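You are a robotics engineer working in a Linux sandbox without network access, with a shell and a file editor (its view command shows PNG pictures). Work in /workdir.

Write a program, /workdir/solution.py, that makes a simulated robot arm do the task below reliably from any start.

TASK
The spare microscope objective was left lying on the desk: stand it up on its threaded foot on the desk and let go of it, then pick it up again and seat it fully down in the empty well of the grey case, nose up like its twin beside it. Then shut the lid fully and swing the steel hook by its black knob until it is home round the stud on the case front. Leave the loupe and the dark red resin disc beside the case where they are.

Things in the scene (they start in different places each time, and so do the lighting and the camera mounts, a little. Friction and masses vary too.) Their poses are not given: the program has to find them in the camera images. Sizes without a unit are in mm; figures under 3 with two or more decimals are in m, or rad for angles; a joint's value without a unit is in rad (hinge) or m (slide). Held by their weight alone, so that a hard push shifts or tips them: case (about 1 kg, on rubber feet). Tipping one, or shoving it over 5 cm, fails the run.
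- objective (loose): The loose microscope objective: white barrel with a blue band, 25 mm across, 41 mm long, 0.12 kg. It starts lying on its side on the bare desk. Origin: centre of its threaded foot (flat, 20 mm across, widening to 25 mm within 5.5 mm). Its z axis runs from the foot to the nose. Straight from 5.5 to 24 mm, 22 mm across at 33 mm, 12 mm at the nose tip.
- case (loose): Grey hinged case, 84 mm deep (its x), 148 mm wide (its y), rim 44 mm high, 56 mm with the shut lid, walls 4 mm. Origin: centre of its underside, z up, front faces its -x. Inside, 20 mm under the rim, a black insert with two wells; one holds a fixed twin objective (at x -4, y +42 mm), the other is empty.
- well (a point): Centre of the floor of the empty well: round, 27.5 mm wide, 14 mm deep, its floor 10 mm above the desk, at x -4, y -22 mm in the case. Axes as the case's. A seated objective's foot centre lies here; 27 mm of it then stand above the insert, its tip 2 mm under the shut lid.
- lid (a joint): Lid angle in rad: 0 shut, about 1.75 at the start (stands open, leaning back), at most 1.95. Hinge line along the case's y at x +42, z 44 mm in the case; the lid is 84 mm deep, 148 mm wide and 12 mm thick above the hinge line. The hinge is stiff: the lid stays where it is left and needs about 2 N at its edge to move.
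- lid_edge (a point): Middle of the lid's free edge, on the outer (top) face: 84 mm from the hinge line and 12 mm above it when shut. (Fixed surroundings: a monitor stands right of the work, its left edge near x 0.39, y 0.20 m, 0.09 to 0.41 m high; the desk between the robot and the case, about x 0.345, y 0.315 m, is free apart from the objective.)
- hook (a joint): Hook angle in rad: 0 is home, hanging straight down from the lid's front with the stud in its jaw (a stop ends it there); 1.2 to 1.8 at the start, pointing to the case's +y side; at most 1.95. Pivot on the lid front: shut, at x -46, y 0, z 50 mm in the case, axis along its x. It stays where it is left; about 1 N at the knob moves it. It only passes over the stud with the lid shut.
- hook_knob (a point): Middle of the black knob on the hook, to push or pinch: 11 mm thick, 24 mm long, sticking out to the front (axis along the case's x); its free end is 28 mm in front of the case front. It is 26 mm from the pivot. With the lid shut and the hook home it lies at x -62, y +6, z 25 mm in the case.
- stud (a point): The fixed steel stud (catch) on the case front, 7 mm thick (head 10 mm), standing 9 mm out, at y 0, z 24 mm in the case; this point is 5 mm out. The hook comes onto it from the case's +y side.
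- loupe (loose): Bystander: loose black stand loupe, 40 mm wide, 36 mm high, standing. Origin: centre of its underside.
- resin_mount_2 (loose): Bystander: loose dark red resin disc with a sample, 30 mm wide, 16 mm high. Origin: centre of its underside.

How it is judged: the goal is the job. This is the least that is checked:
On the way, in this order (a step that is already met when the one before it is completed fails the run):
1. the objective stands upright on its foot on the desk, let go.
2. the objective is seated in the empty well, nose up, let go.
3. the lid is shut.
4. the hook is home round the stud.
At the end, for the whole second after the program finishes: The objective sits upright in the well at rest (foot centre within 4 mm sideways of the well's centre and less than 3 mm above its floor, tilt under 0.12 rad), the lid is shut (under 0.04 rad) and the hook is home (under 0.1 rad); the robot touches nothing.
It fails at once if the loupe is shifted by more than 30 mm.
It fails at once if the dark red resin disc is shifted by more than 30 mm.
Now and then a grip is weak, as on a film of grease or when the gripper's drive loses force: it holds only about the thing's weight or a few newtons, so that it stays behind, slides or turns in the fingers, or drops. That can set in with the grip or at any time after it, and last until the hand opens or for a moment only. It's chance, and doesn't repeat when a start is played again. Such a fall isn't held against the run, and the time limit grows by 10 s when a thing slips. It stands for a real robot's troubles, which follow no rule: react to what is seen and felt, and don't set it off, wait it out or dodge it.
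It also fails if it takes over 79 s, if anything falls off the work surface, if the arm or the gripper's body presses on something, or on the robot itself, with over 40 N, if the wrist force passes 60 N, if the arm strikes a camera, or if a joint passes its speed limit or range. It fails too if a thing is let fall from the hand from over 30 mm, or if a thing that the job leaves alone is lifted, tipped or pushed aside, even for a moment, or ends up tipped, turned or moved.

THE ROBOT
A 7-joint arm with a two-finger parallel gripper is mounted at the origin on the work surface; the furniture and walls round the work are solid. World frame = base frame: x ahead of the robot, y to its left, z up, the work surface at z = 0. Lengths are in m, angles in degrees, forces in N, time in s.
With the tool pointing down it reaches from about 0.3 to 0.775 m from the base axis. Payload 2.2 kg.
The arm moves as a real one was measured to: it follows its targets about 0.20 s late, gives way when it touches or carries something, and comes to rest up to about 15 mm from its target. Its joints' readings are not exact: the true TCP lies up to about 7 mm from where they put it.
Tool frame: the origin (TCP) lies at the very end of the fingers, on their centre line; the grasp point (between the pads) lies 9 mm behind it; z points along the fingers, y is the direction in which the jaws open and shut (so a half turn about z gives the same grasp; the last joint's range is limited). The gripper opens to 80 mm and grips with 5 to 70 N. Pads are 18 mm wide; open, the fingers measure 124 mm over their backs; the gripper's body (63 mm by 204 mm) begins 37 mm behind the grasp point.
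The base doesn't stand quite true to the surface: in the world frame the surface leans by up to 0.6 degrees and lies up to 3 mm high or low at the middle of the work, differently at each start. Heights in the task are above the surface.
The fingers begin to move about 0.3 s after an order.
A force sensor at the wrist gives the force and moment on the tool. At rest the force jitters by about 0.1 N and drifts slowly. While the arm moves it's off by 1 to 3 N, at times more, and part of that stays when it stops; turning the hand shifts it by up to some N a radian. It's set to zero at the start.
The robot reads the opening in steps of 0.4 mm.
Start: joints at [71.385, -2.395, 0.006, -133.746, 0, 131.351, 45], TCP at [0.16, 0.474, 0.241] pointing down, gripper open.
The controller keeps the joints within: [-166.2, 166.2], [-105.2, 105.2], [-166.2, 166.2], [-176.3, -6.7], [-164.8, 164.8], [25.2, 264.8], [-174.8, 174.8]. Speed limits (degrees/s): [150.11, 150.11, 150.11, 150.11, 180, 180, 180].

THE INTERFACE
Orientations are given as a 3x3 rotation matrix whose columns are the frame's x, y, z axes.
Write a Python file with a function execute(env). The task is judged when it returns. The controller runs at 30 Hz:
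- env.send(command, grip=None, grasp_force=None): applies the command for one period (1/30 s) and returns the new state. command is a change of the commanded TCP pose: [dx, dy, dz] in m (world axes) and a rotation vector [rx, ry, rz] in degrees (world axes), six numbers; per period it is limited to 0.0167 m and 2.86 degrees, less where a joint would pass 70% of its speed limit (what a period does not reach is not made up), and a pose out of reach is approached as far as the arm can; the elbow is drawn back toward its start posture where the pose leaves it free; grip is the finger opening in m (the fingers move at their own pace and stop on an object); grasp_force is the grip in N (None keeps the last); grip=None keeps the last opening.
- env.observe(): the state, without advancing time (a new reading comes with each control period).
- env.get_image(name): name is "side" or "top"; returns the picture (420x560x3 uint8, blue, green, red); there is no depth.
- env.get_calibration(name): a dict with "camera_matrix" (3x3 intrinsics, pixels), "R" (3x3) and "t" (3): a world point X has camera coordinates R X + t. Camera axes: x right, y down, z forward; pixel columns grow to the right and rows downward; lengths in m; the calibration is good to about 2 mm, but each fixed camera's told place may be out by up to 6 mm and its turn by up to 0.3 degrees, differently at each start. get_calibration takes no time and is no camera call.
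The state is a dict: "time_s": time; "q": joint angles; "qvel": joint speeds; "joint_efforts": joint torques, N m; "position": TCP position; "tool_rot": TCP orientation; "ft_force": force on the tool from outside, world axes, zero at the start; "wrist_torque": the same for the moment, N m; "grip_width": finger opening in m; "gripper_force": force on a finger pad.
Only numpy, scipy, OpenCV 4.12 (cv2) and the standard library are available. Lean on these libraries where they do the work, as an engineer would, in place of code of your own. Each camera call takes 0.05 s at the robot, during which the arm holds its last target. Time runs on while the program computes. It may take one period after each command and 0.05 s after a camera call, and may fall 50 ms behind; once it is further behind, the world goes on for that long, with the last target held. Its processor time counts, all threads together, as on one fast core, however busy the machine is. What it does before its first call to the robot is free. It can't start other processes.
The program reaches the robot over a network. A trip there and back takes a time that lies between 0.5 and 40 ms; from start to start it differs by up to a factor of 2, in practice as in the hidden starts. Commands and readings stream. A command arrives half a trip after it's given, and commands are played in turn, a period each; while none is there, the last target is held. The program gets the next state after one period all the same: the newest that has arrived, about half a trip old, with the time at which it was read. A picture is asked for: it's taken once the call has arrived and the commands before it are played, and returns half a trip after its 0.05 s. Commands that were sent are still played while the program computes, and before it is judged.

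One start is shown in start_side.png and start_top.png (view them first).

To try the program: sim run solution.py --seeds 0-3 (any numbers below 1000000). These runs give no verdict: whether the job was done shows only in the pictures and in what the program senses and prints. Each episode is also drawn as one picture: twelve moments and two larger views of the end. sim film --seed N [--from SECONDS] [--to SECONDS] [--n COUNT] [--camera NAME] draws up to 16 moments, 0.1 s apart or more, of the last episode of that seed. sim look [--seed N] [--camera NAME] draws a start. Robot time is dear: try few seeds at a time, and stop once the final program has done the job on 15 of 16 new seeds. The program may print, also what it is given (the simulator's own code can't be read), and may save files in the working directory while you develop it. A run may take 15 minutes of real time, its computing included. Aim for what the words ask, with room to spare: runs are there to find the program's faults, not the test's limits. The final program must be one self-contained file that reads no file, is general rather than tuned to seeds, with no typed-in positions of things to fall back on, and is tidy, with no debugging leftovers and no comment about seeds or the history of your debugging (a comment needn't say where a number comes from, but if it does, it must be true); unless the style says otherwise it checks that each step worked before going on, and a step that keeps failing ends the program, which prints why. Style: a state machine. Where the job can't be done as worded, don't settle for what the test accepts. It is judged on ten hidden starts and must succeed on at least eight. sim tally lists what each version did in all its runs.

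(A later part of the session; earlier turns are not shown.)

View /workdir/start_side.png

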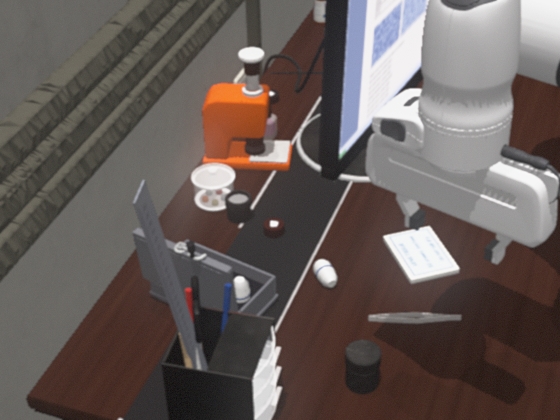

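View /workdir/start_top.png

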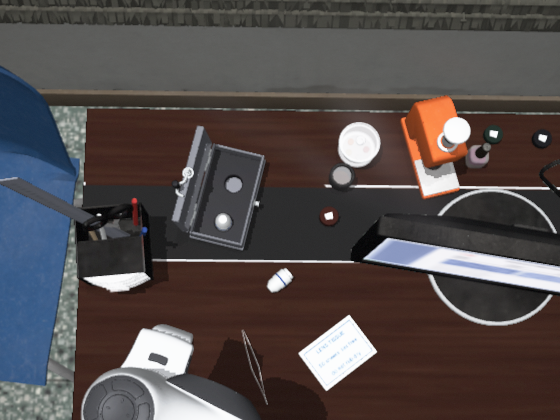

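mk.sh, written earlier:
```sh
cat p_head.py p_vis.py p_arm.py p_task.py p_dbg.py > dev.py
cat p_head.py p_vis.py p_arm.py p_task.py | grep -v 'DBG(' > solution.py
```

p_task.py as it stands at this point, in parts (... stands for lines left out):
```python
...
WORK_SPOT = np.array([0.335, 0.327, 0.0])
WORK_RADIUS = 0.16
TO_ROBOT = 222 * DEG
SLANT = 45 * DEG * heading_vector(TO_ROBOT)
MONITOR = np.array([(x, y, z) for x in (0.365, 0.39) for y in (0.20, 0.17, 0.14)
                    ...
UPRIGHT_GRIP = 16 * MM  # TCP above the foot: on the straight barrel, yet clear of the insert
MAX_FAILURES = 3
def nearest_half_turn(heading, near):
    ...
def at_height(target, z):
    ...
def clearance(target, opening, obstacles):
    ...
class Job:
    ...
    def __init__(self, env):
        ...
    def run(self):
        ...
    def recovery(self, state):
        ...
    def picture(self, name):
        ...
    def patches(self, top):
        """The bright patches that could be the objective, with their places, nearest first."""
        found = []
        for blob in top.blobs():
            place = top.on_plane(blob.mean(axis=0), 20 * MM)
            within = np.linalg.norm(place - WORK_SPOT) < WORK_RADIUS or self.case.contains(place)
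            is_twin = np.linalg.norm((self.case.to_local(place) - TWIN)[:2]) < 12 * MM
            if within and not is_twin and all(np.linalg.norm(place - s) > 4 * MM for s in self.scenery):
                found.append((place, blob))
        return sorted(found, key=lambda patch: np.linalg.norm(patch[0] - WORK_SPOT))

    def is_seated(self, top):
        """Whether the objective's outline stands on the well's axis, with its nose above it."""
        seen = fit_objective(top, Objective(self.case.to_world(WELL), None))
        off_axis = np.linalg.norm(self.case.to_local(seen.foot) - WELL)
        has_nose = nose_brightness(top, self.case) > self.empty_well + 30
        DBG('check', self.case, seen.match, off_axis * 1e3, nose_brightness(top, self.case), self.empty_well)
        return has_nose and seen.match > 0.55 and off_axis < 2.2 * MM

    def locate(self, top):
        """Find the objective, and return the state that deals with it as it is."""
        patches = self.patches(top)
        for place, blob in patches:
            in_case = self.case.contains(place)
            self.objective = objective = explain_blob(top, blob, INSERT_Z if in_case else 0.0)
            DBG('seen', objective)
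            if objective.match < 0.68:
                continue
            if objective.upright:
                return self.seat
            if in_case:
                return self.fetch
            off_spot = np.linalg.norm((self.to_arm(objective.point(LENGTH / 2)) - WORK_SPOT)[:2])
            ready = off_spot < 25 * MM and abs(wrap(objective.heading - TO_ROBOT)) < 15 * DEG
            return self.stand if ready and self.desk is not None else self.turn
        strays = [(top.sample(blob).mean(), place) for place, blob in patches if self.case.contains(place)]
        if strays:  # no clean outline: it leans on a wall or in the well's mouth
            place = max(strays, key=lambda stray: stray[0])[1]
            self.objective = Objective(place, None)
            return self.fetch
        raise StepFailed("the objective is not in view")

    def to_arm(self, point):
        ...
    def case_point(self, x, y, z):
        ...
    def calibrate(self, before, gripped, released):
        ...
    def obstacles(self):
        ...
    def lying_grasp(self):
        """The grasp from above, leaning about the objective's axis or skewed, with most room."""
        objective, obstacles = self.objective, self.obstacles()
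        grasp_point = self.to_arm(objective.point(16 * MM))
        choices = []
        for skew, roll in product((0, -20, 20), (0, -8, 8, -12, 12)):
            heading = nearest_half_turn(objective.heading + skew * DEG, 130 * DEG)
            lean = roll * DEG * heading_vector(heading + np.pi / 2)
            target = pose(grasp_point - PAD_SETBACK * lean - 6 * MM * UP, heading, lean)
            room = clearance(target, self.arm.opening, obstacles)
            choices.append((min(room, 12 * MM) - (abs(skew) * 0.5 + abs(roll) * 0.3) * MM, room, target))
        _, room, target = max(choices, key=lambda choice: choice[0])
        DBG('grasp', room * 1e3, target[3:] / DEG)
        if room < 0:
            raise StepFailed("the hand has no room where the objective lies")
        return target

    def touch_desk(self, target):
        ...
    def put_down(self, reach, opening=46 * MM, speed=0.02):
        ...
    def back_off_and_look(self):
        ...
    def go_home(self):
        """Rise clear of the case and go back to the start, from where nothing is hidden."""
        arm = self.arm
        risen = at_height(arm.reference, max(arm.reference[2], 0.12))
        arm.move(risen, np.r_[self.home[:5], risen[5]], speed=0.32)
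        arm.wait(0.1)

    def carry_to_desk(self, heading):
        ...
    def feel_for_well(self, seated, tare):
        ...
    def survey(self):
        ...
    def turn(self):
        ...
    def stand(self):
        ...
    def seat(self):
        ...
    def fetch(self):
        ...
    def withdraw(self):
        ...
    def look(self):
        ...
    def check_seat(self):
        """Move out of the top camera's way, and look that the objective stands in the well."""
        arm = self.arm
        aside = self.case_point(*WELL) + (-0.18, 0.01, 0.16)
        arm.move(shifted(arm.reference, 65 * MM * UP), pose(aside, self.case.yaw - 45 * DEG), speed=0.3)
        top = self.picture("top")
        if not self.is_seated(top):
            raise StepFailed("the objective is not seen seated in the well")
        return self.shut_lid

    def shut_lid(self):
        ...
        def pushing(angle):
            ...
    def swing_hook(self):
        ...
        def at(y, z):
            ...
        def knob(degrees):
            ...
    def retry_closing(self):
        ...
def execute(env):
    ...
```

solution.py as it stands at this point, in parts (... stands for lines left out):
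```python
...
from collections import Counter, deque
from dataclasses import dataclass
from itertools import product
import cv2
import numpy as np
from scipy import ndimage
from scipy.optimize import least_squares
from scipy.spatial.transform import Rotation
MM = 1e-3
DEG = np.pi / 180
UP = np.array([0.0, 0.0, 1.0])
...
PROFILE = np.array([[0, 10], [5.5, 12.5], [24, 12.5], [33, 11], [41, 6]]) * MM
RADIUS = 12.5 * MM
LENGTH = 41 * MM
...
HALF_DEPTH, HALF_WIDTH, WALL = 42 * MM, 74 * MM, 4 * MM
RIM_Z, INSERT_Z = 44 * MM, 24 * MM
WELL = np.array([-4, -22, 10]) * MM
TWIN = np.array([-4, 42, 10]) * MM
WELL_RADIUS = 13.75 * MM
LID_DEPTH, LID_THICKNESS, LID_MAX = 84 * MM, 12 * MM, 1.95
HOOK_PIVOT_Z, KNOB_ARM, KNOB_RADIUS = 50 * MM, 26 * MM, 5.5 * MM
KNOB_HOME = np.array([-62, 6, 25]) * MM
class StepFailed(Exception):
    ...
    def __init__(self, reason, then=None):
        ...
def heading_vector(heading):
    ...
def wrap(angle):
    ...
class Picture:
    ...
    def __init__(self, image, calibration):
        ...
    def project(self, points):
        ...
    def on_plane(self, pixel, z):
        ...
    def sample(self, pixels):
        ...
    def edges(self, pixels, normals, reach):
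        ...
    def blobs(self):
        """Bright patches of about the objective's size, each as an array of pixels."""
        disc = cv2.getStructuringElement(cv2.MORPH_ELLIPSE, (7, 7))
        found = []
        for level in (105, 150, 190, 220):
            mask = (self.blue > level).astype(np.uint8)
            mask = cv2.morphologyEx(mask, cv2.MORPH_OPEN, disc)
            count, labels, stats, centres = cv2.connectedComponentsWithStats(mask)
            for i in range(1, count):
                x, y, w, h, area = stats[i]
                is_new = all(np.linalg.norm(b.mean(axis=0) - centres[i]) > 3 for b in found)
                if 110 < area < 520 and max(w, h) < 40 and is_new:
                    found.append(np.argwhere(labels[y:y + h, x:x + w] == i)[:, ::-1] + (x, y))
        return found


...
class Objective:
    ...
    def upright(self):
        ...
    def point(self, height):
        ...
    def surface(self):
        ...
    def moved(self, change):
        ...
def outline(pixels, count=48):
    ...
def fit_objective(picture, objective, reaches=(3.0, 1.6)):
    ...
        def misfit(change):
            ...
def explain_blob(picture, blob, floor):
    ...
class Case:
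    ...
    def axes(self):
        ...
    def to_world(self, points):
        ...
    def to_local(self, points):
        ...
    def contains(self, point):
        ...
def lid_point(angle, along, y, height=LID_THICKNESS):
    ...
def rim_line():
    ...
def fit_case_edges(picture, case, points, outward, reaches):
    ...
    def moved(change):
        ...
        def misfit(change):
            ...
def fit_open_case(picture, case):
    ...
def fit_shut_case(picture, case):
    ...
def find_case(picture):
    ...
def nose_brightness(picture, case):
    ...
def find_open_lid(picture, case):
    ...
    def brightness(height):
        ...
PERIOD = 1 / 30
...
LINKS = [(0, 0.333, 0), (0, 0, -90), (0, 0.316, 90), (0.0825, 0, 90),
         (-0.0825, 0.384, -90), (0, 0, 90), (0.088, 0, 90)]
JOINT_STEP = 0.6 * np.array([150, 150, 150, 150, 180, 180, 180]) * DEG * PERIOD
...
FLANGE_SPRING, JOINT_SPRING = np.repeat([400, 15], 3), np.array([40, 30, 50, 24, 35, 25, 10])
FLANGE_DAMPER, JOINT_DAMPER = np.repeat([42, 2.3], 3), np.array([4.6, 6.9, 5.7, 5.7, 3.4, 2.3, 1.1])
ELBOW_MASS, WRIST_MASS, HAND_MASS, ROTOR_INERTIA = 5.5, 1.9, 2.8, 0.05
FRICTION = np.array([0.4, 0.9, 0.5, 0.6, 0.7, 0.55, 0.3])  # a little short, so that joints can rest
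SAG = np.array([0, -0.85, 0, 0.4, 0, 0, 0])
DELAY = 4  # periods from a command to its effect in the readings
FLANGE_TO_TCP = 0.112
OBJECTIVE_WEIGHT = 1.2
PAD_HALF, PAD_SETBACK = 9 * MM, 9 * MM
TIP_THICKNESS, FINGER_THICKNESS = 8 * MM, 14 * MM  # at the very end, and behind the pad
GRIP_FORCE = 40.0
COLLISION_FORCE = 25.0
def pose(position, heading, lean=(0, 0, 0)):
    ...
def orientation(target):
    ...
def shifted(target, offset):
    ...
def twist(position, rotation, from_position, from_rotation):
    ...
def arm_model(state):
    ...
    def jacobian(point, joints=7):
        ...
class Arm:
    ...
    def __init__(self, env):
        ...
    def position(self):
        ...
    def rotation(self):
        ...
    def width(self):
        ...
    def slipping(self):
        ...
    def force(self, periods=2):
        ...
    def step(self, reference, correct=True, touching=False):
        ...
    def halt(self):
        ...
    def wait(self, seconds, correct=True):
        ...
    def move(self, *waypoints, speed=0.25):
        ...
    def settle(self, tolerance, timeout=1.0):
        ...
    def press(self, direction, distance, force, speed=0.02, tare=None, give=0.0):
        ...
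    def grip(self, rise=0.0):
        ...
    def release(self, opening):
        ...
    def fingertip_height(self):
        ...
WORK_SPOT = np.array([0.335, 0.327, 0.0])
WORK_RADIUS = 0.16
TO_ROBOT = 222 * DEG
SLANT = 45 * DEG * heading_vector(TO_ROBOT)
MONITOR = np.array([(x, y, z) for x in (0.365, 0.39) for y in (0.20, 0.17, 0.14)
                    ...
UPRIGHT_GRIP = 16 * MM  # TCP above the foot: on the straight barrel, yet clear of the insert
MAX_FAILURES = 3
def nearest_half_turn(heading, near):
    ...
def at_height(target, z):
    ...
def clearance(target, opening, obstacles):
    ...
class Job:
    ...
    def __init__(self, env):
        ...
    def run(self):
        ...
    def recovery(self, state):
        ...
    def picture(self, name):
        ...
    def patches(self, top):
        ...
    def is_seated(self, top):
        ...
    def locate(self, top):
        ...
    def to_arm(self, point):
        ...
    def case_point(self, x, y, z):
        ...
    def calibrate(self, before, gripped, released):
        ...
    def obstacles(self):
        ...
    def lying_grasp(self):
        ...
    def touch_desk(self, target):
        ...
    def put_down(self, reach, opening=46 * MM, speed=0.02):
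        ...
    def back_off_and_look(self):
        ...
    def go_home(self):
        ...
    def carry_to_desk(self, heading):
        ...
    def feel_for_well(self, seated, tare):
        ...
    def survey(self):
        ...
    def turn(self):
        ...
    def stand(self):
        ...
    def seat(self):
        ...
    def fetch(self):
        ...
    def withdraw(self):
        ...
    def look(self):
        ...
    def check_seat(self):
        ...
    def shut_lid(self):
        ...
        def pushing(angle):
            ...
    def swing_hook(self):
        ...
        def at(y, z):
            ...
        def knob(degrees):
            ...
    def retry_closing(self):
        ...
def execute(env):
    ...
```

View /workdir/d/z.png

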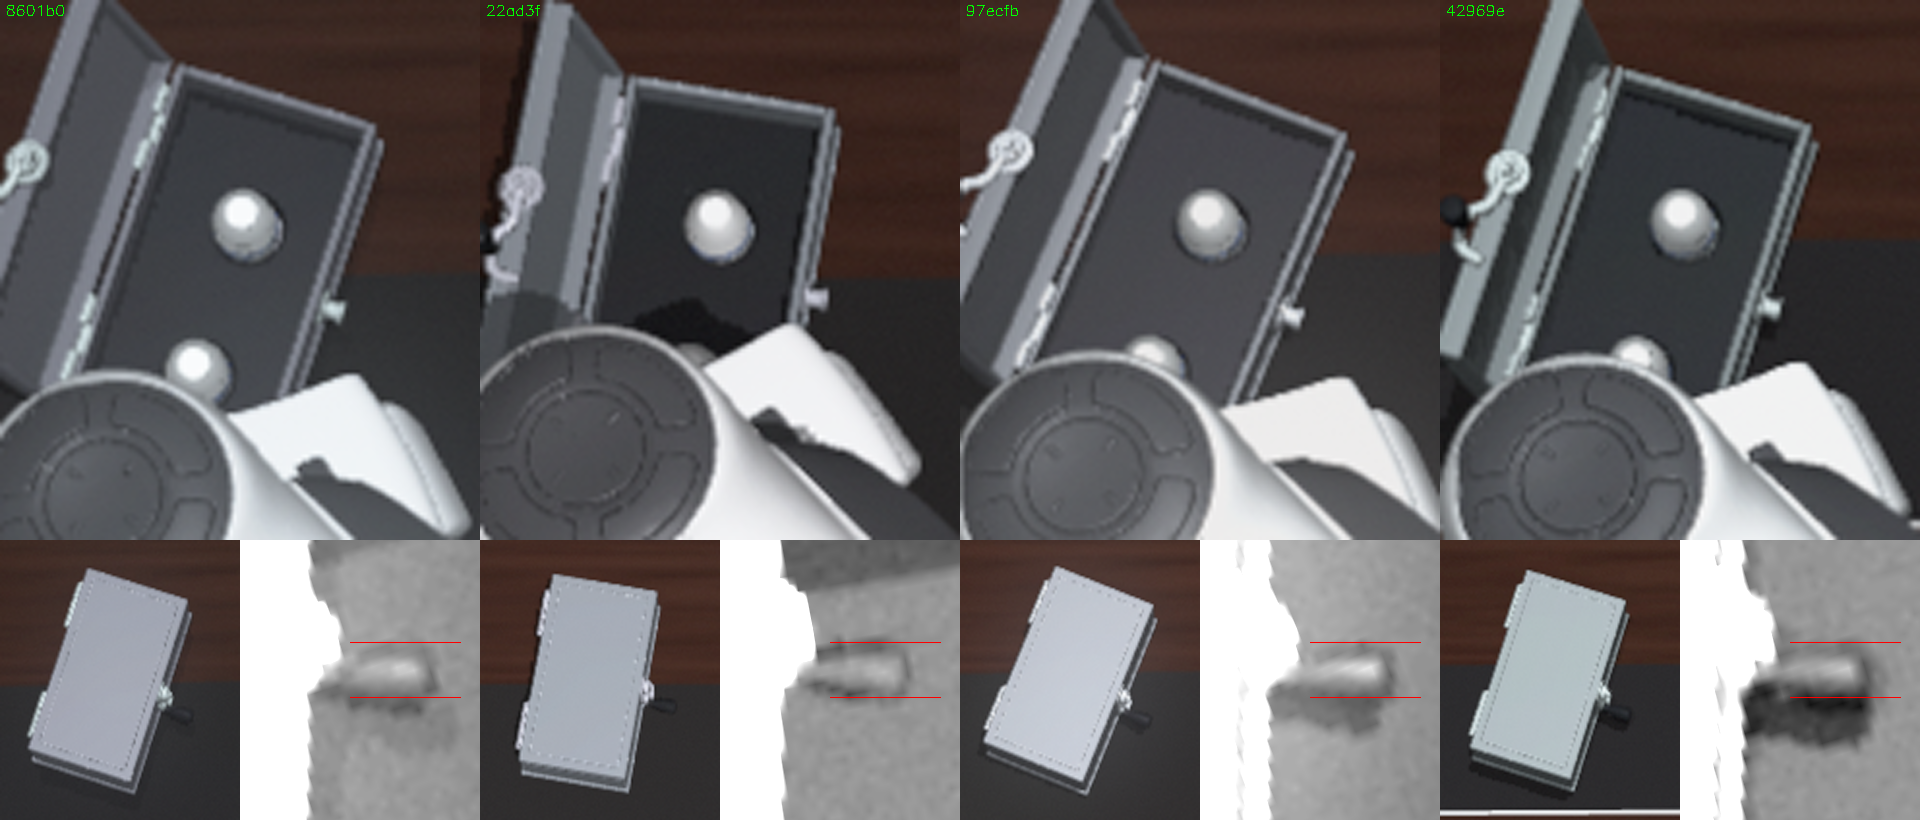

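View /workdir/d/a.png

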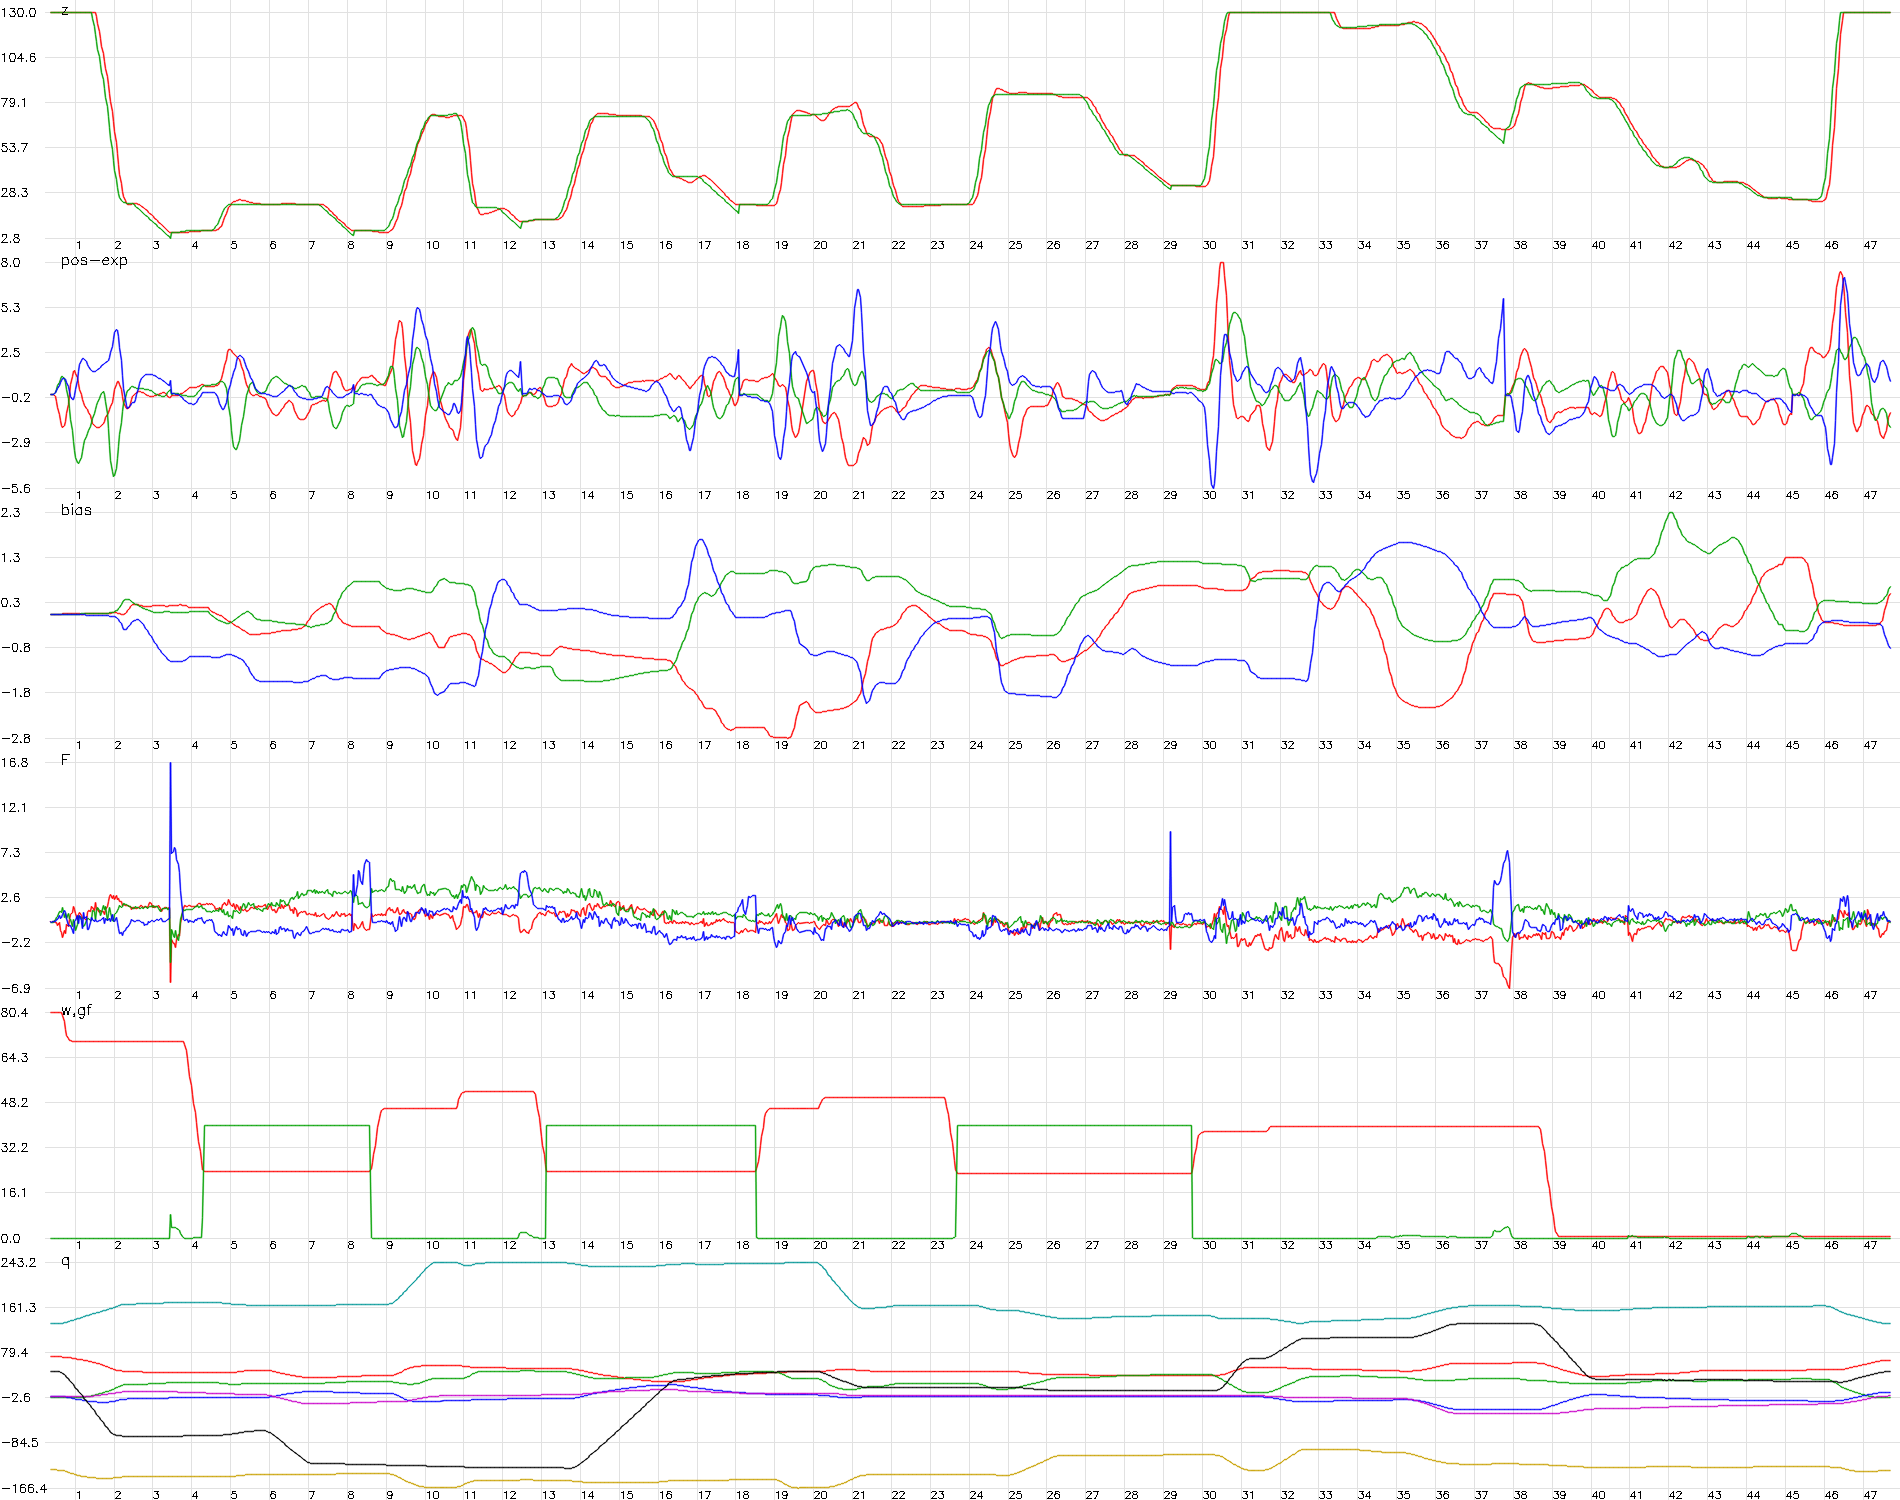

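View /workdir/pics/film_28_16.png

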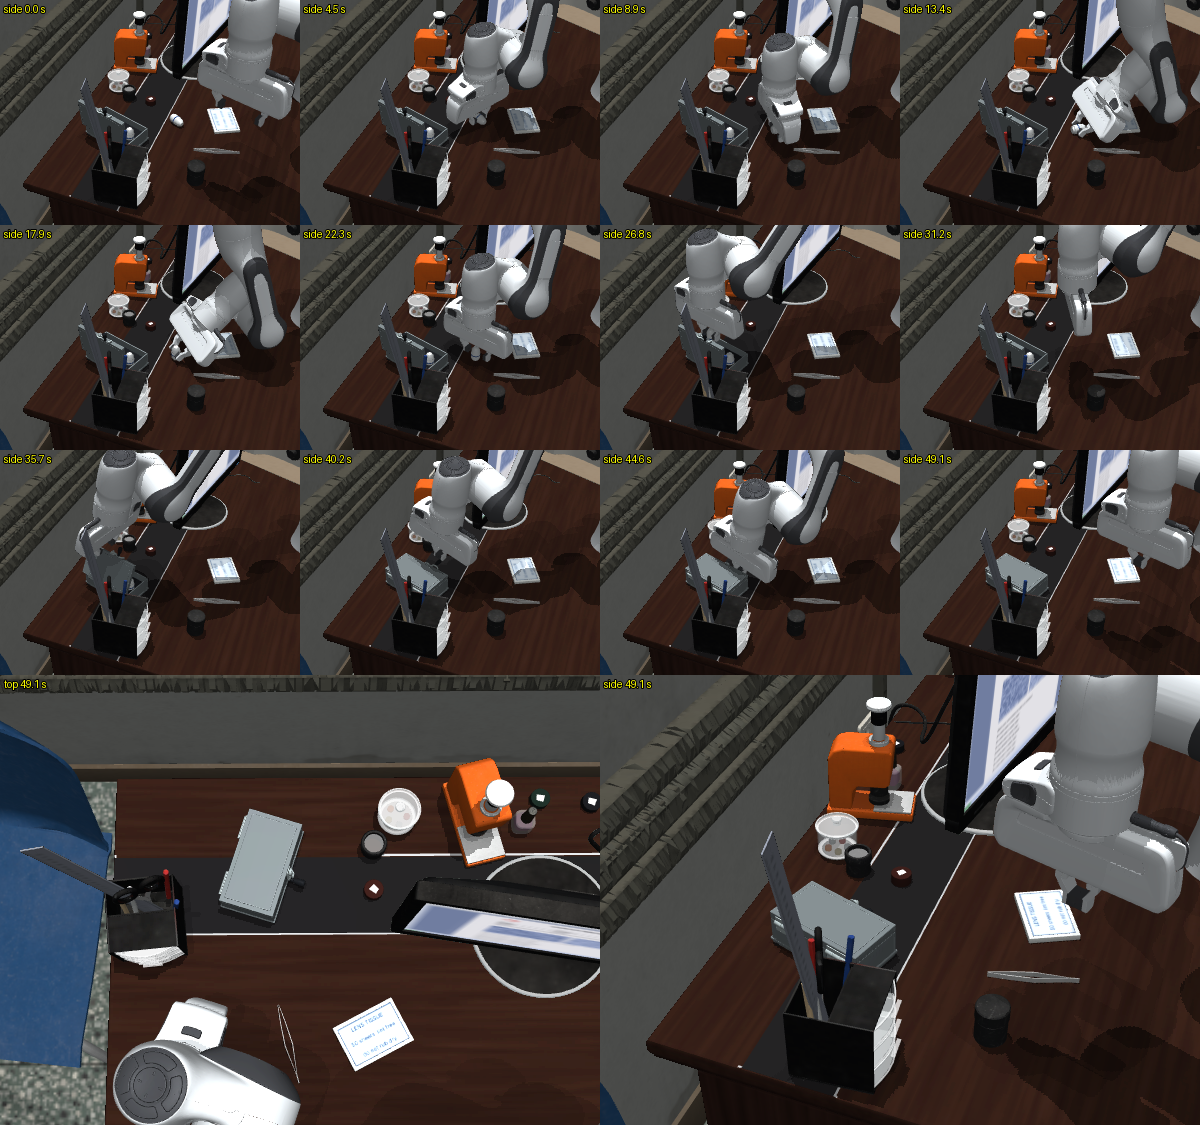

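```bash
cd /workdir; python3 - <<'E'
import pickle,numpy as np
np.set_printoptions(suppress=True,linewidth=200,precision=1)
L,I,cal,(o,y)=pickle.load(open('d/run_42969e.pkl','rb')); A=np.array([[np.cos(y),-np.sin(y),0],[np.sin(y),np.cos(y),0],[0,0,1]])
W=[l for l in L if 29.9<l['time_s']<30.7]
print([((l['position']-W[0]['position'])@A*1e3).round(1).tolist() for l in W[::2]])
def rep(s,a,b):
    assert s.count(a)==1,(s.count(a),a); return s.replace(a,b)
s=open('p_task.py').read()
s=rep(s,"seen.match > 0.55","seen.match > 0.4")
a=s.index("        for place, blob in patches:\n            in_case"); b=s.index("        strays =")
s=s[:a]+'''        fits = [explain_blob(top, blob, INSERT_Z if self.case.contains(place) else 0.0)
                for place, blob in patches]
        best = max(fits, key=lambda fit: fit.match, default=None)
        DBG('seen', best, len(fits))
        if best is not None and best.match > 0.65:
            self.objective = best
            if best.upright:
                return self.seat
            middle = best.point(LENGTH / 2)
            if self.case.contains(middle):
                return self.fetch
            on_spot = np.linalg.norm((self.to_arm(middle) - WORK_SPOT)[:2]) < 25 * MM
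            in_line = abs(wrap(best.heading - TO_ROBOT)) < 15 * DEG
            return self.stand if on_spot and in_line and self.desk is not None else self.turn
'''+s[b:]
s=rep(s,'''        return sorted(found, key=lambda patch: np.linalg.norm(patch[0] - WORK_SPOT))''','''        return found''')
s=rep(s,"with their places, nearest first.","with their places.")
s=rep(s,'''            target = pose(grasp_point - PAD_SETBACK * lean - 6 * MM * UP, heading, lean)
''','''            tip_drop = (self.arm.opening / 2 + TIP_THICKNESS) * np.sin(abs(roll) * DEG)
            target = pose(grasp_point - PAD_SETBACK * lean + (tip_drop - RADIUS) * UP, heading, lean)
''')
s=rep(s,'''        arm.move(shifted(arm.reference, 65 * MM * UP), pose(aside, self.case.yaw - 45 * DEG), speed=0.3)
''','''        arm.move(shifted(arm.reference, 95 * MM * UP), pose(aside, self.case.yaw - 45 * DEG))
''').replace("(-0.18, 0.01, 0.16)","(-0.17, 0.01, 0.16)")
s=rep(s,"risen[5]], speed=0.32)","risen[5]])").replace("max(arm.reference[2], 0.12))","max(arm.reference[2], 0.13))")
open('p_task.py','w').write(s)
E
sh mk.sh
(cat dev.py; echo "DROP=lambda a,j: abs(a.reference[3])>.3 and a.reference[5]<130*DEG") > devA.py
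(cat dev.py; echo "DROP=lambda a,j: a.reference[0]>.395") > devB.py
(cat dev.py; echo "DROP=lambda a,j: np.linalg.norm(a.reference[:2]-j.case_point(*WELL)[:2])<.017") > devC.py
for x in A:17-18 B:19-19 C:20-21; do sim run dev${x%:*}.py --seeds ${x#*:}; done
```

```text
[[0.0, 0.0, 0.0], [-0.1, 0.1, -0.1], [-0.0, 0.0, -0.1], [0.1, -0.1, 0.3], [0.6, -0.4, 3.2], [1.4, -0.9, 11.1], [2.3, -1.4, 24.3], [2.4, -0.6, 41.4], [1.1, 3.9, 58.7], [-1.4, 14.2, 73.3], [-4.7, 29.9, 84.2], [-9.2, 49.4, 92.2]]
seed 17: ran (21.77 s, 0.21 s of it while the program computed)
  peaks (forces smoothed over 0.04 s; joint_speed as a share of its limit): {'wrist_N': 11.15, 'joint_speed': 0.7}
  printed:
    0.0 seen Obj([335.47 293.44  12.5 ] h=140.4 m=0.89) 3
    0.0 survey Case([488.51 389.58   0.  ] 72.7) 1.79 [-1.59  4.64  0.  ]
    0.0 grasp 22.75 [ -5.1   -6.17 140.44]
    3.1 desk 2.49 [ 0.64 -0.52  2.51]
    4.1 grip 23.34 39.93
    7.8 down [335.67 327.02  10.37]
    9.9 seen Obj([345.27 329.46  12.5 ] h=223.4 m=0.86) 3
    9.9 calib [-1.59  4.64  0.  ] update [ 0.32 -7.1 ]
    12.0 desk 3.81 [ 0.82 -0.83  1.76]
    12.7 grip 23.69 40.0
    INJECT [0.34 0.33 0.07]
    14.9 SLIP 24.77 0.29
    stand: the objective slipped out of the fingers
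    17.9 check Case([488.51 389.6    0.  ] 72.7) 0.5 0.25 32.536358 33.340816
    17.9 seen Obj([395.45 367.18  12.5 ] h=108.9 m=0.77) 3
    17.9 grasp -9.95 [ -0.    -0.   108.93]
    turn: the hand has no room where the objective lies
    19.1 check Case([488.51 389.6    0.  ] 72.7) 0.5 0.28 29.173048 33.340816
    19.1 seen Obj([395.59 367.11  12.5 ] h=109.0 m=0.79) 3
    19.1 grasp -9.96 [ -0.    -0.   109.02]
    turn: the hand has no room where the objective lies
    20.3 check Case([488.52 389.59   0.  ] 72.7) 0.5 0.3 29.378628 33.340816
    20.3 seen Obj([395.75 367.21  12.5 ] h=109.4 m=0.77) 2
    20.3 grasp -9.86 [ -0.    -0.   109.37]
    turn: the hand has no room where the objective lies
    Giving up: turn failed 3 times.
    77ba6d
seed 18: stopped at 20.27 s: the arm or the gripper's body pressed on something with over 40 N (arm upper2 on monitor_c3) (20.27 s, 0.32 s of it while the program computed)
  peaks (forces smoothed over 0.04 s; joint_speed as a share of its limit): {'wrist_N': 10.7, 'joint_speed': 0.7}
  printed:
    0.0 seen Obj([382.59 305.23  12.5 ] h=140.6 m=0.88) 3
    0.0 survey Case([471.91 403.55   0.  ] 68.3) 1.74 [ 0.83 -0.3   0.  ]
    0.0 grasp 17.93 [ -5.08  -6.18 140.56]
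    3.2 desk 3.61 [-0.02 -0.12  3.63]
    4.2 grip 23.34 39.78
    8.0 down [336.25 326.69   9.78]
    10.2 seen Obj([354.54 332.88  12.5 ] h=221.1 m=0.87) 4
    10.2 calib [ 0.83 -0.3   0.  ] update [-0.01  0.35]
    12.3 desk 4.06 [ 0.34 -0.43  0.72]
    13.1 grip 23.69 40.0
    INJECT [0.34 0.33 0.07]
    15.2 SLIP 24.05 19.08
    stand: the objective slipped out of the fingers
    18.2 check Case([471.94 403.54   0.  ] 68.4) 0.56 0.3 32.236885 31.419806
    18.2 seen Obj([376.09 469.44  12.5 ] h=192.4 m=0.80) 4
    18.2 grasp 11.38 [ -1.72   7.81 192.38]
    8b18a8
seed 17 drawn, picture: /workdir/pics/film_30_17.png
seed 18 drawn, picture: /workdir/pics/film_30_18.png
2 run
seed 19: ran (31.72 s, 0.17 s of it while the program computed)
  peaks (forces smoothed over 0.04 s; joint_speed as a share of its limit): {'wrist_N': 10.77, 'joint_speed': 0.55}
  printed:
    0.0 seen Obj([349.25 314.43  12.5 ] h=138.8 m=0.88) 4
    0.0 survey Case([474.52 409.68   0.  ] 68.2) 1.71 [-1.27  1.19  0.  ]
    0.0 grasp 20.7 [ -5.27  -6.02 138.8 ]
    3.1 desk 1.46 [ 0.19 -0.13  1.48]
    4.0 grip 23.69 39.99
    7.5 down [336.52 326.71   7.82]
    9.7 seen Obj([343.6  341.31  12.5 ] h=223.8 m=0.88) 6
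    9.7 calib [-1.27  1.19  0.  ] update [ 0.01 -0.57]
    11.8 desk 2.42 [ 0.66 -0.6   1.33]
    12.6 grip 23.69 40.0
    17.6 down [340.88 332.5   17.22]
    19.1 seen Obj([345.79 334.24  -0.  ] h=None m=0.95) 1
    19.1 calib [-1.26  0.62  0.  ] update [8.66 3.65]
    22.6 grip 23.34 39.94
    22.6 pushed 0.83 0.8 [1.11 5.66 0.  ]
    INJECT [0.38 0.35 0.08]
    24.5 SLIP 23.34 19.07
    seat: the objective slipped out of the fingers
    28.0 check Case([474.52 409.68   0.  ] 68.2) 0.53 0.16 36.871834 37.747173
    28.0 seen None 0
    look: the objective is not in view
    29.1 check Case([474.53 409.68   0.  ] 68.2) 0.53 0.23 37.998276 37.747173
    29.1 seen None 0
    look: the objective is not in view
    30.2 check Case([474.53 409.68   0.  ] 68.2) 0.53 0.25 37.885746 37.747173
    30.2 seen None 0
    look: the objective is not in view
    Giving up: look failed 3 times.
    ffa386
seed 19 drawn, picture: /workdir/pics/film_31_19.png
1 run
seed 20: ran (49.12 s, 0.1 s of it while the program computed)
  peaks (forces smoothed over 0.04 s; joint_speed as a share of its limit): {'wrist_N': 10.33, 'joint_speed': 0.65}
  printed:
    0.0 seen Obj([349.77 268.38  12.5 ] h=154.1 m=0.93) 1
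    0.0 survey Case([462.95 387.09   0.  ] 75.4) 1.8 [-3.66  0.02  0.  ]
    0.0 grasp 8.29 [ -3.5   -7.19 154.07]
    3.2 desk 3.26 [ 0.68 -1.39  3.31]
    4.2 grip 23.69 39.99
    7.9 down [335.62 327.08   9.94]
    10.1 seen Obj([346.45 316.73  12.5 ] h=221.6 m=0.92) 1
    10.1 calib [-3.66  0.02  0.  ] update [ 1.31 -9.86]
    12.3 desk 3.14 [ 1.08 -1.24  0.26]
    13.1 grip 23.69 40.0
    13.2 SLIP 24.05 17.79
    18.3 down [342.26 331.4   16.29]
    19.8 seen Obj([337.44 314.99  -0.  ] h=None m=0.95) 1
    19.8 calib [-2.35 -9.83  0.  ] update [ 1.27 -3.16]
    24.0 grip 22.98 39.86
    24.0 pushed 0.77 0.71 [0.02 3.31 0.  ]
    25.0 SLIP 23.34 16.85
    INJECT [0.45 0.38 0.08]
    seat: the objective slipped out of the fingers
    29.9 check Case([462.89 387.02   0.  ] 75.4) 0.51 0.75 80.413055 29.805988
    37.3 lid True -0.64
    44.8 hook True 0.08 3.3
    The objective is seated, the lid is shut and the hook is home.
    192d28
seed 21: ran (49.84 s, 0.16 s of it while the program computed)
  peaks (forces smoothed over 0.04 s; joint_speed as a share of its limit): {'wrist_N': 9.93, 'joint_speed': 0.53}
  printed:
    0.0 seen Obj([368.72 326.67  12.5 ] h=124.5 m=0.88) 3
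    0.0 survey Case([497.03 402.04   0.  ] 68.4) 1.85 [0. 0. 0.]
    0.0 grasp 18.24 [ -6.59  -4.53 124.52]
    3.0 desk 5.33 [ 0.2  -0.39  5.35]
    4.0 grip 23.69 39.93
    7.9 down [337.26 325.8   11.23]
    10.1 seen Obj([355.32 328.65  12.5 ] h=223.3 m=0.85) 2
    10.1 calib [0. 0. 0.] update [-0.03 -0.25]
    12.4 desk 5.89 [ 0.77 -0.94  1.05]
    13.2 grip 23.69 40.0
    18.4 down [341.49 331.47  16.67]
    19.8 seen Obj([343.51 326.67  -0.  ] h=None m=0.97) 4
    19.8 calib [-0.03 -0.25  0.  ] update [ 5.49 -1.17]
    24.1 grip 22.98 39.92
    24.1 pushed 0.15 0.13 [3.72 1.66 0.  ]
    INJECT [0.47 0.38 0.08]
    26.7 SLIP 24.05 2.18
    seat: the objective slipped out of the fingers
    30.2 check Case([497.57 401.93   0.  ] 68.6) 0.74 0.25 129.45508 41.14163
    37.9 lid True -2.74
    45.5 hook True -2.24 2.74
    The objective is seated, the lid is shut and the hook is home.
    1bb97e
seed 20 drawn, picture: /workdir/pics/film_33_20.png
seed 21 drawn, picture: /workdir/pics/film_33_21.png
2 run
```

```bash
cd /workdir; python3 - <<'E'
import pickle,cv2,numpy as np
np.set_printoptions(suppress=True,linewidth=200,precision=0)
T=[]
for h,ks in (('77ba6d',[3]),('8b18a8',[3]),('ffa386',[6]),('192d28',[6]),('1bb97e',[1,4,5,6])):
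    L,I,cal,c=pickle.load(open(f'd/run_{h}.pkl','rb'))
    for k in ks: T.append(I[k][2])
    if h=='8b18a8':
        for l in L[-170::8]: print(round(l['time_s'],1),l['q'],l['position']*1e3,np.degrees(l['ref'][3:]))
cv2.imwrite('d/i.png',np.vstack([np.hstack(T[:4]),np.hstack(T[4:])]))
E
sim film --seed 18 --from 14.8 --to 20.2 --n 12 --camera side; cp pics/$(ls -t pics | head -1) d/f.png
```

View /workdir/d/i.png

View /workdir/d/f.png

```text
14.4 [  38.   33.    9. -157.    8.  235.  -85.] [341. 331.  71.] [-34. -30. 160.]
14.7 [  35.   33.   12. -157.    9.  235.  -68.] [340. 330.  70.] [-34. -30. 141.]
15.0 [  33.   34.   14. -157.   10.  235.  -51.] [340. 330.  69.] [-34. -30. 122.]
15.2 [  31.   34.   16. -157.   11.  235.  -34.] [340. 330.  69.] [-34. -30. 102.]
15.5 [  29.   34.   18. -156.   12.  236.  -16.] [341. 331.  71.] [-34. -30.  83.]
15.8 [  27.   35.   20. -156.   12.  236.   -0.] [341. 331.  67.] [-34. -30.  76.]
16.1 [  30.   36.   17. -156.   12.  236.   -0.] [341. 328.  62.] [-34. -30.  76.]
16.3 [  33.   36.   14. -156.   11.  236.    0.] [341. 329.  60.] [-34. -30.  76.]
16.6 [  35.   35.   12. -156.   10.  236.    2.] [341. 331.  63.] [-34. -30.  76.]
16.9 [  35.   24.   12. -159.    9.  229.    4.] [345. 336. 108.] [-33. -28.  76.]
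17.1 [  43.    8.   14. -161.   25.  209.   -1.] [319. 354. 157.] [-25. -22.  76.]
17.4 [  52.    2.   16. -158.   58.  200.  -25.] [293. 357. 179.] [-16. -14.  76.]
17.6 [  55.    2.   16. -149.   91.  198.  -55.] [288. 358. 186.] [-8. -7. 76.]
17.9 [  52.    4.   18. -141.  115.  198.  -82.] [281. 373. 190.] [-1. -1. 76.]
18.2 [  45.    7.   24. -135.  127.  201.  -96.] [275. 383. 192.] [ 0.  0. 76.]
18.6 [  38.   10.   32. -128.  139.  209. -109.] [257. 395. 200.] [-0.  0. 79.]
18.9 [  35.   16.   39. -118.  147.  221. -118.] [222. 416. 218.] [-0.  1. 95.]
19.1 [  34.   27.   46. -105.  149.  235. -133.] [197. 446. 224.] [ -1.   3. 114.]
19.4 [  31.   41.   51.  -94.  147.  244. -154.] [204. 464. 206.] [ -1.   4. 133.]
19.7 [  26.   58.   64.  -85.  133.  255. -171.] [232. 471. 180.] [ -1.   5. 152.]
19.9 [  17.   77.   81.  -93.  113.  263. -174.] [220. 452. 130.] [ -1.   6. 171.]
20.2 [  12.   88.   85. -112.  103.  263. -174.] [150. 412.  86.] [ -2.   8. 188.]
picture: /workdir/pics/part_4_18.png
```

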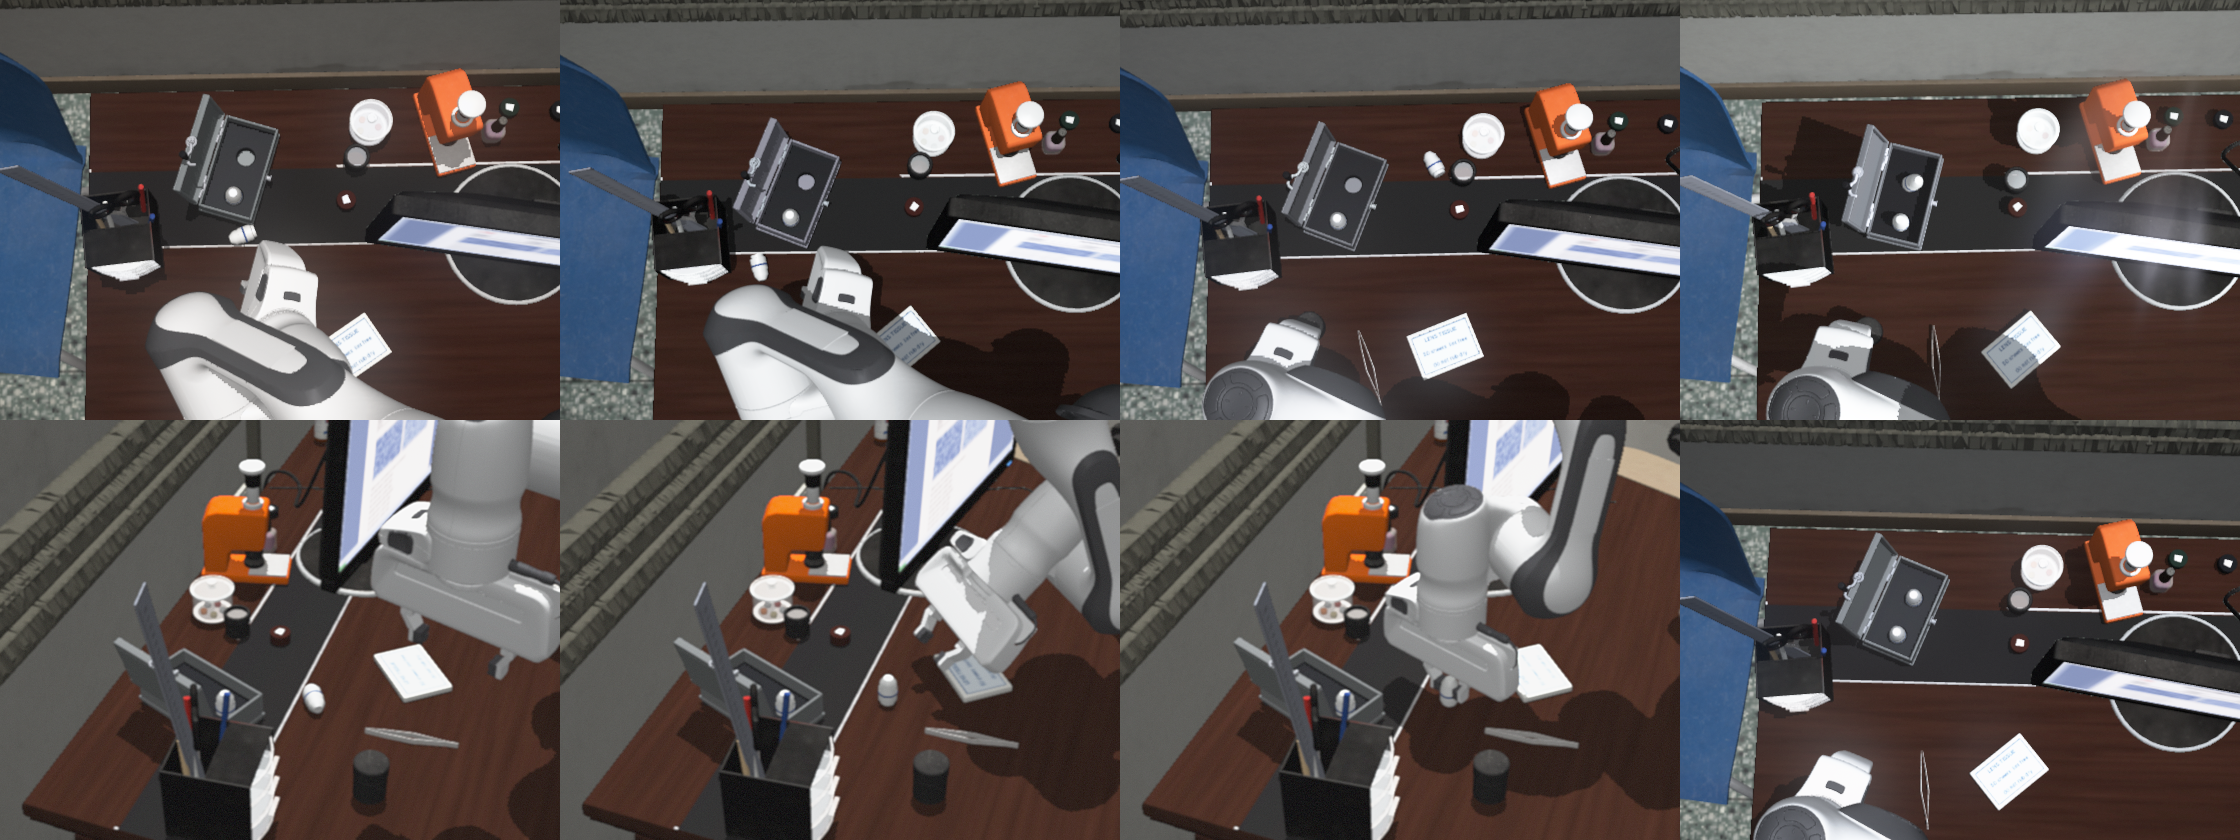

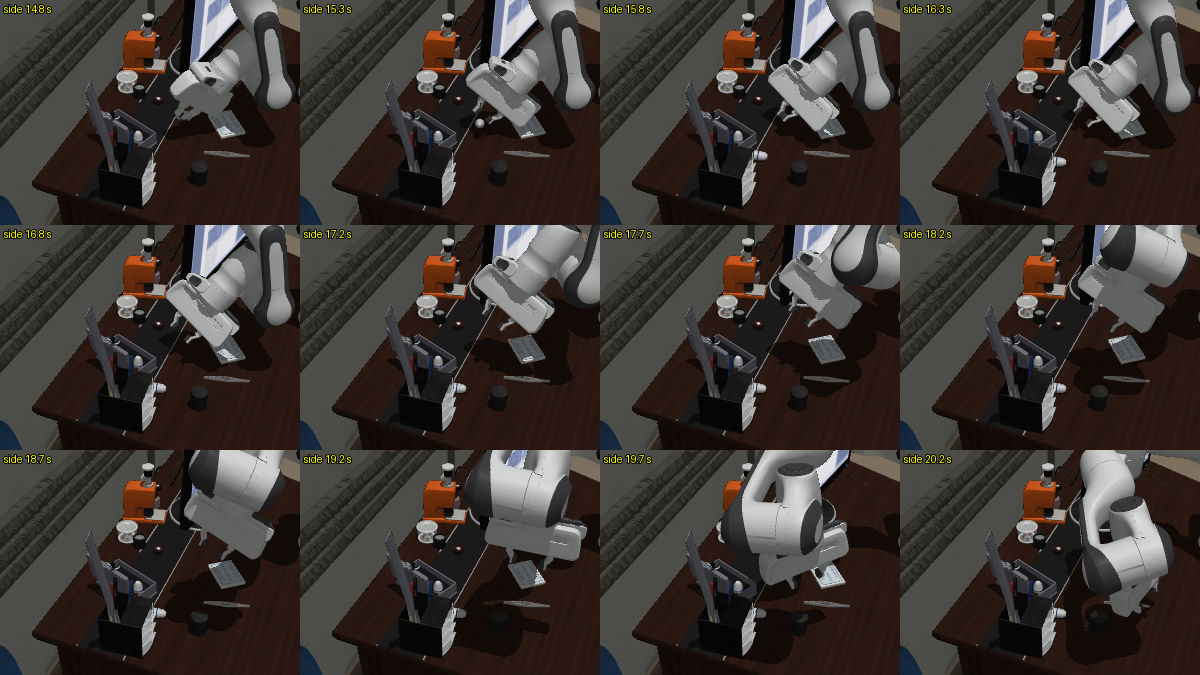

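```bash
cd /workdir; cat > slips.py <<'E'
import pickle,sys,numpy as np
for h in sys.argv[1:]:
    L=pickle.load(open(f'd/run_{h}.pkl','rb'))[0]; f=np.array([l['gripper_force'] for l in L])
    for i in range(1,len(L)):
        if f[i-1]>36 and f[i]<=36 and L[min(i+5,len(L)-1)]['grip_width']<.027:
            print(h,'t=%.1f'%L[i]['time_s'],' '.join('%.1f/%.1f/z%d'%(l['gripper_force'],l['grip_width']*1e3,l['position'][2]*1e3) for l in L[i:i+36:3]))
E
python3 slips.py 65124f 81898d 8601b0 97ecfb 192d28 ee3714
python3 - <<'E'
exec(open('p_head.py').read()+open('p_vis.py').read())
import pickle,glob
np.set_printoptions(suppress=True,linewidth=200,precision=1)
L,I,cal,c=pickle.load(open('d/run_1bb97e.pkl','rb'))
S=Picture(I[1][2],cal['side']); o=Objective(np.array([368.72,326.67,12.5])*MM,124.5*DEG)
print(S.project(o.point(.019)),[b.mean(0) for b in S.blobs()])
for h in '8601b0 22ad3f 97ecfb 42969e 1bb97e'.split():
    L=pickle.load(open(f'd/run_{h}.pkl','rb'))[0]; q=np.array([l['q'] for l in L])
    print(h,q.min(0),q.max(0),[ (q[i,1].round(),q[i,4].round()) for i in range(1,len(q)) if (q[i,5]-185)*(q[i-1,5]-185)<0])
E
```

```text
65124f t=13.7 29.6/23.7/z12 22.2/24.1/z12 22.1/24.1/z13 22.1/24.1/z15 22.1/24.1/z21 22.1/24.1/z28 22.1/24.1/z37 22.1/24.1/z45 22.1/24.1/z53 22.1/24.1/z61 22.1/24.1/z67 22.1/24.1/z71
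65124f t=26.3 22.5/23.3/z76 39.6/21.9/z76 39.6/21.9/z75 39.6/21.9/z73 39.6/21.9/z70 39.6/21.9/z66 39.6/21.9/z62 39.6/21.9/z58 40.0/21.9/z54 39.6/21.9/z54 39.7/21.9/z54 39.6/21.9/z53
81898d t=24.8 11.0/23.7/z15 10.5/23.7/z15 10.5/23.7/z16 10.5/23.3/z20 10.5/20.8/z31 0.0/4.3/z48 0.0/0.4/z64 0.0/0.4/z70 0.0/0.4/z67 0.0/6.5/z64 0.0/16.2/z63 0.0/26.2/z62
8601b0 t=6.9 12.7/24.1/z24 40.0/23.3/z23 40.0/23.3/z21 40.0/23.3/z18 40.0/23.3/z16 40.0/23.3/z14 40.0/23.3/z13 40.0/23.3/z12 40.0/23.3/z12 40.0/23.3/z12 40.0/23.3/z12 0.0/25.1/z12
8601b0 t=26.5 12.7/23.7/z64 40.0/23.0/z60 40.0/23.0/z56 40.0/23.0/z53 40.0/23.0/z50 40.0/23.0/z47 40.0/23.0/z46 40.0/23.0/z46 40.0/23.0/z46 40.0/23.0/z44 40.0/23.0/z42 40.0/23.0/z40
97ecfb t=4.5 16.8/23.7/z6 2.5/24.1/z6 40.0/23.3/z8 40.0/23.3/z12 40.0/23.3/z17 40.0/23.3/z21 40.0/23.3/z22 40.0/23.3/z22 40.0/23.3/z22 40.0/23.3/z22 40.0/23.3/z21 40.0/23.3/z21
97ecfb t=13.2 16.9/24.1/z8 3.7/24.4/z8 3.6/24.1/z10 3.6/23.7/z14 39.8/22.6/z21 39.8/22.6/z28 39.8/22.6/z36 39.8/22.6/z43 39.8/22.6/z50 39.8/22.6/z57 39.8/22.6/z63 39.8/22.6/z65
192d28 t=13.2 30.0/23.7/z10 15.2/24.1/z10 15.1/24.1/z11 15.1/24.1/z14 15.1/24.1/z19 15.1/24.1/z25 15.1/24.1/z32 15.1/24.1/z41 15.1/24.1/z49 15.1/24.1/z57 15.1/24.1/z64 15.1/24.1/z68
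192d28 t=25.0 16.9/23.3/z84 40.0/22.6/z83 40.0/22.6/z82 40.0/22.6/z81 40.0/22.6/z81 40.0/22.6/z82 40.0/22.6/z82 40.0/22.6/z82 40.0/22.6/z82 40.0/22.6/z81 40.0/22.6/z81 40.0/22.6/z81
ee3714 t=38.5 34.3/16.9/z47 32.3/14.4/z49 33.4/13.3/z50 0.1/5.4/z54 0.0/0.7/z63 0.0/0.4/z70 0.0/0.4/z68 0.0/3.9/z65 0.0/12.9/z61 0.0/22.6/z58 0.0/32.7/z57 0.0/42.7/z61
[303.2 277.5] [array([320.4,   8.2]), array([251.6,  46.1]), array([247.3,  74. ]), array([236.5, 193.5]), array([133.6, 230. ]), array([183.5, 260.2]), array([312.6, 276.4]), array([220.9, 278.4]), array([276.4, 143.9]), array([531.1, 173.3]), array([547.6,   6. ]), array([265.5, 350.5])]
8601b0 [  21.8   -3.1  -23.7 -166.4  -28.6  129.5 -133.2] [ 71.4  46.3  22.9 -88.4   9.2 243.3 131.3] [(np.float64(22.0), np.float64(-14.0)), (np.float64(13.0), np.float64(4.0))]
22ad3f [  26.1   -3.1  -25.5 -166.5  -26.3  131.3 -130.8] [ 71.4  46.5  20.3 -93.6  12.  243.2 118.7] [(np.float64(22.0), np.float64(-11.0)), (np.float64(13.0), np.float64(-0.0))]
97ecfb [  20.9   -3.   -24.4 -166.5  -30.9  131.3 -132.5] [ 71.4  47.   23.  -94.1   7.8 243.3 136.6] [(np.float64(22.0), np.float64(-13.0)), (np.float64(13.0), np.float64(5.0))]
42969e [  25.8   -3.   -25.  -166.4  -31.2  131.3 -130.4] [ 71.4  46.   20.3 -96.6  11.3 243.2 132.2] [(np.float64(22.0), np.float64(-10.0)), (np.float64(12.0), np.float64(2.0))]
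1bb97e [  22.1   -2.9  -23.5 -166.5  -30.4  129.3 -133.9] [ 71.4  45.8  22.7 -90.4   9.7 243.4 135.2] [(np.float64(22.0), np.float64(-13.0)), (np.float64(12.0), np.float64(4.0))]
```

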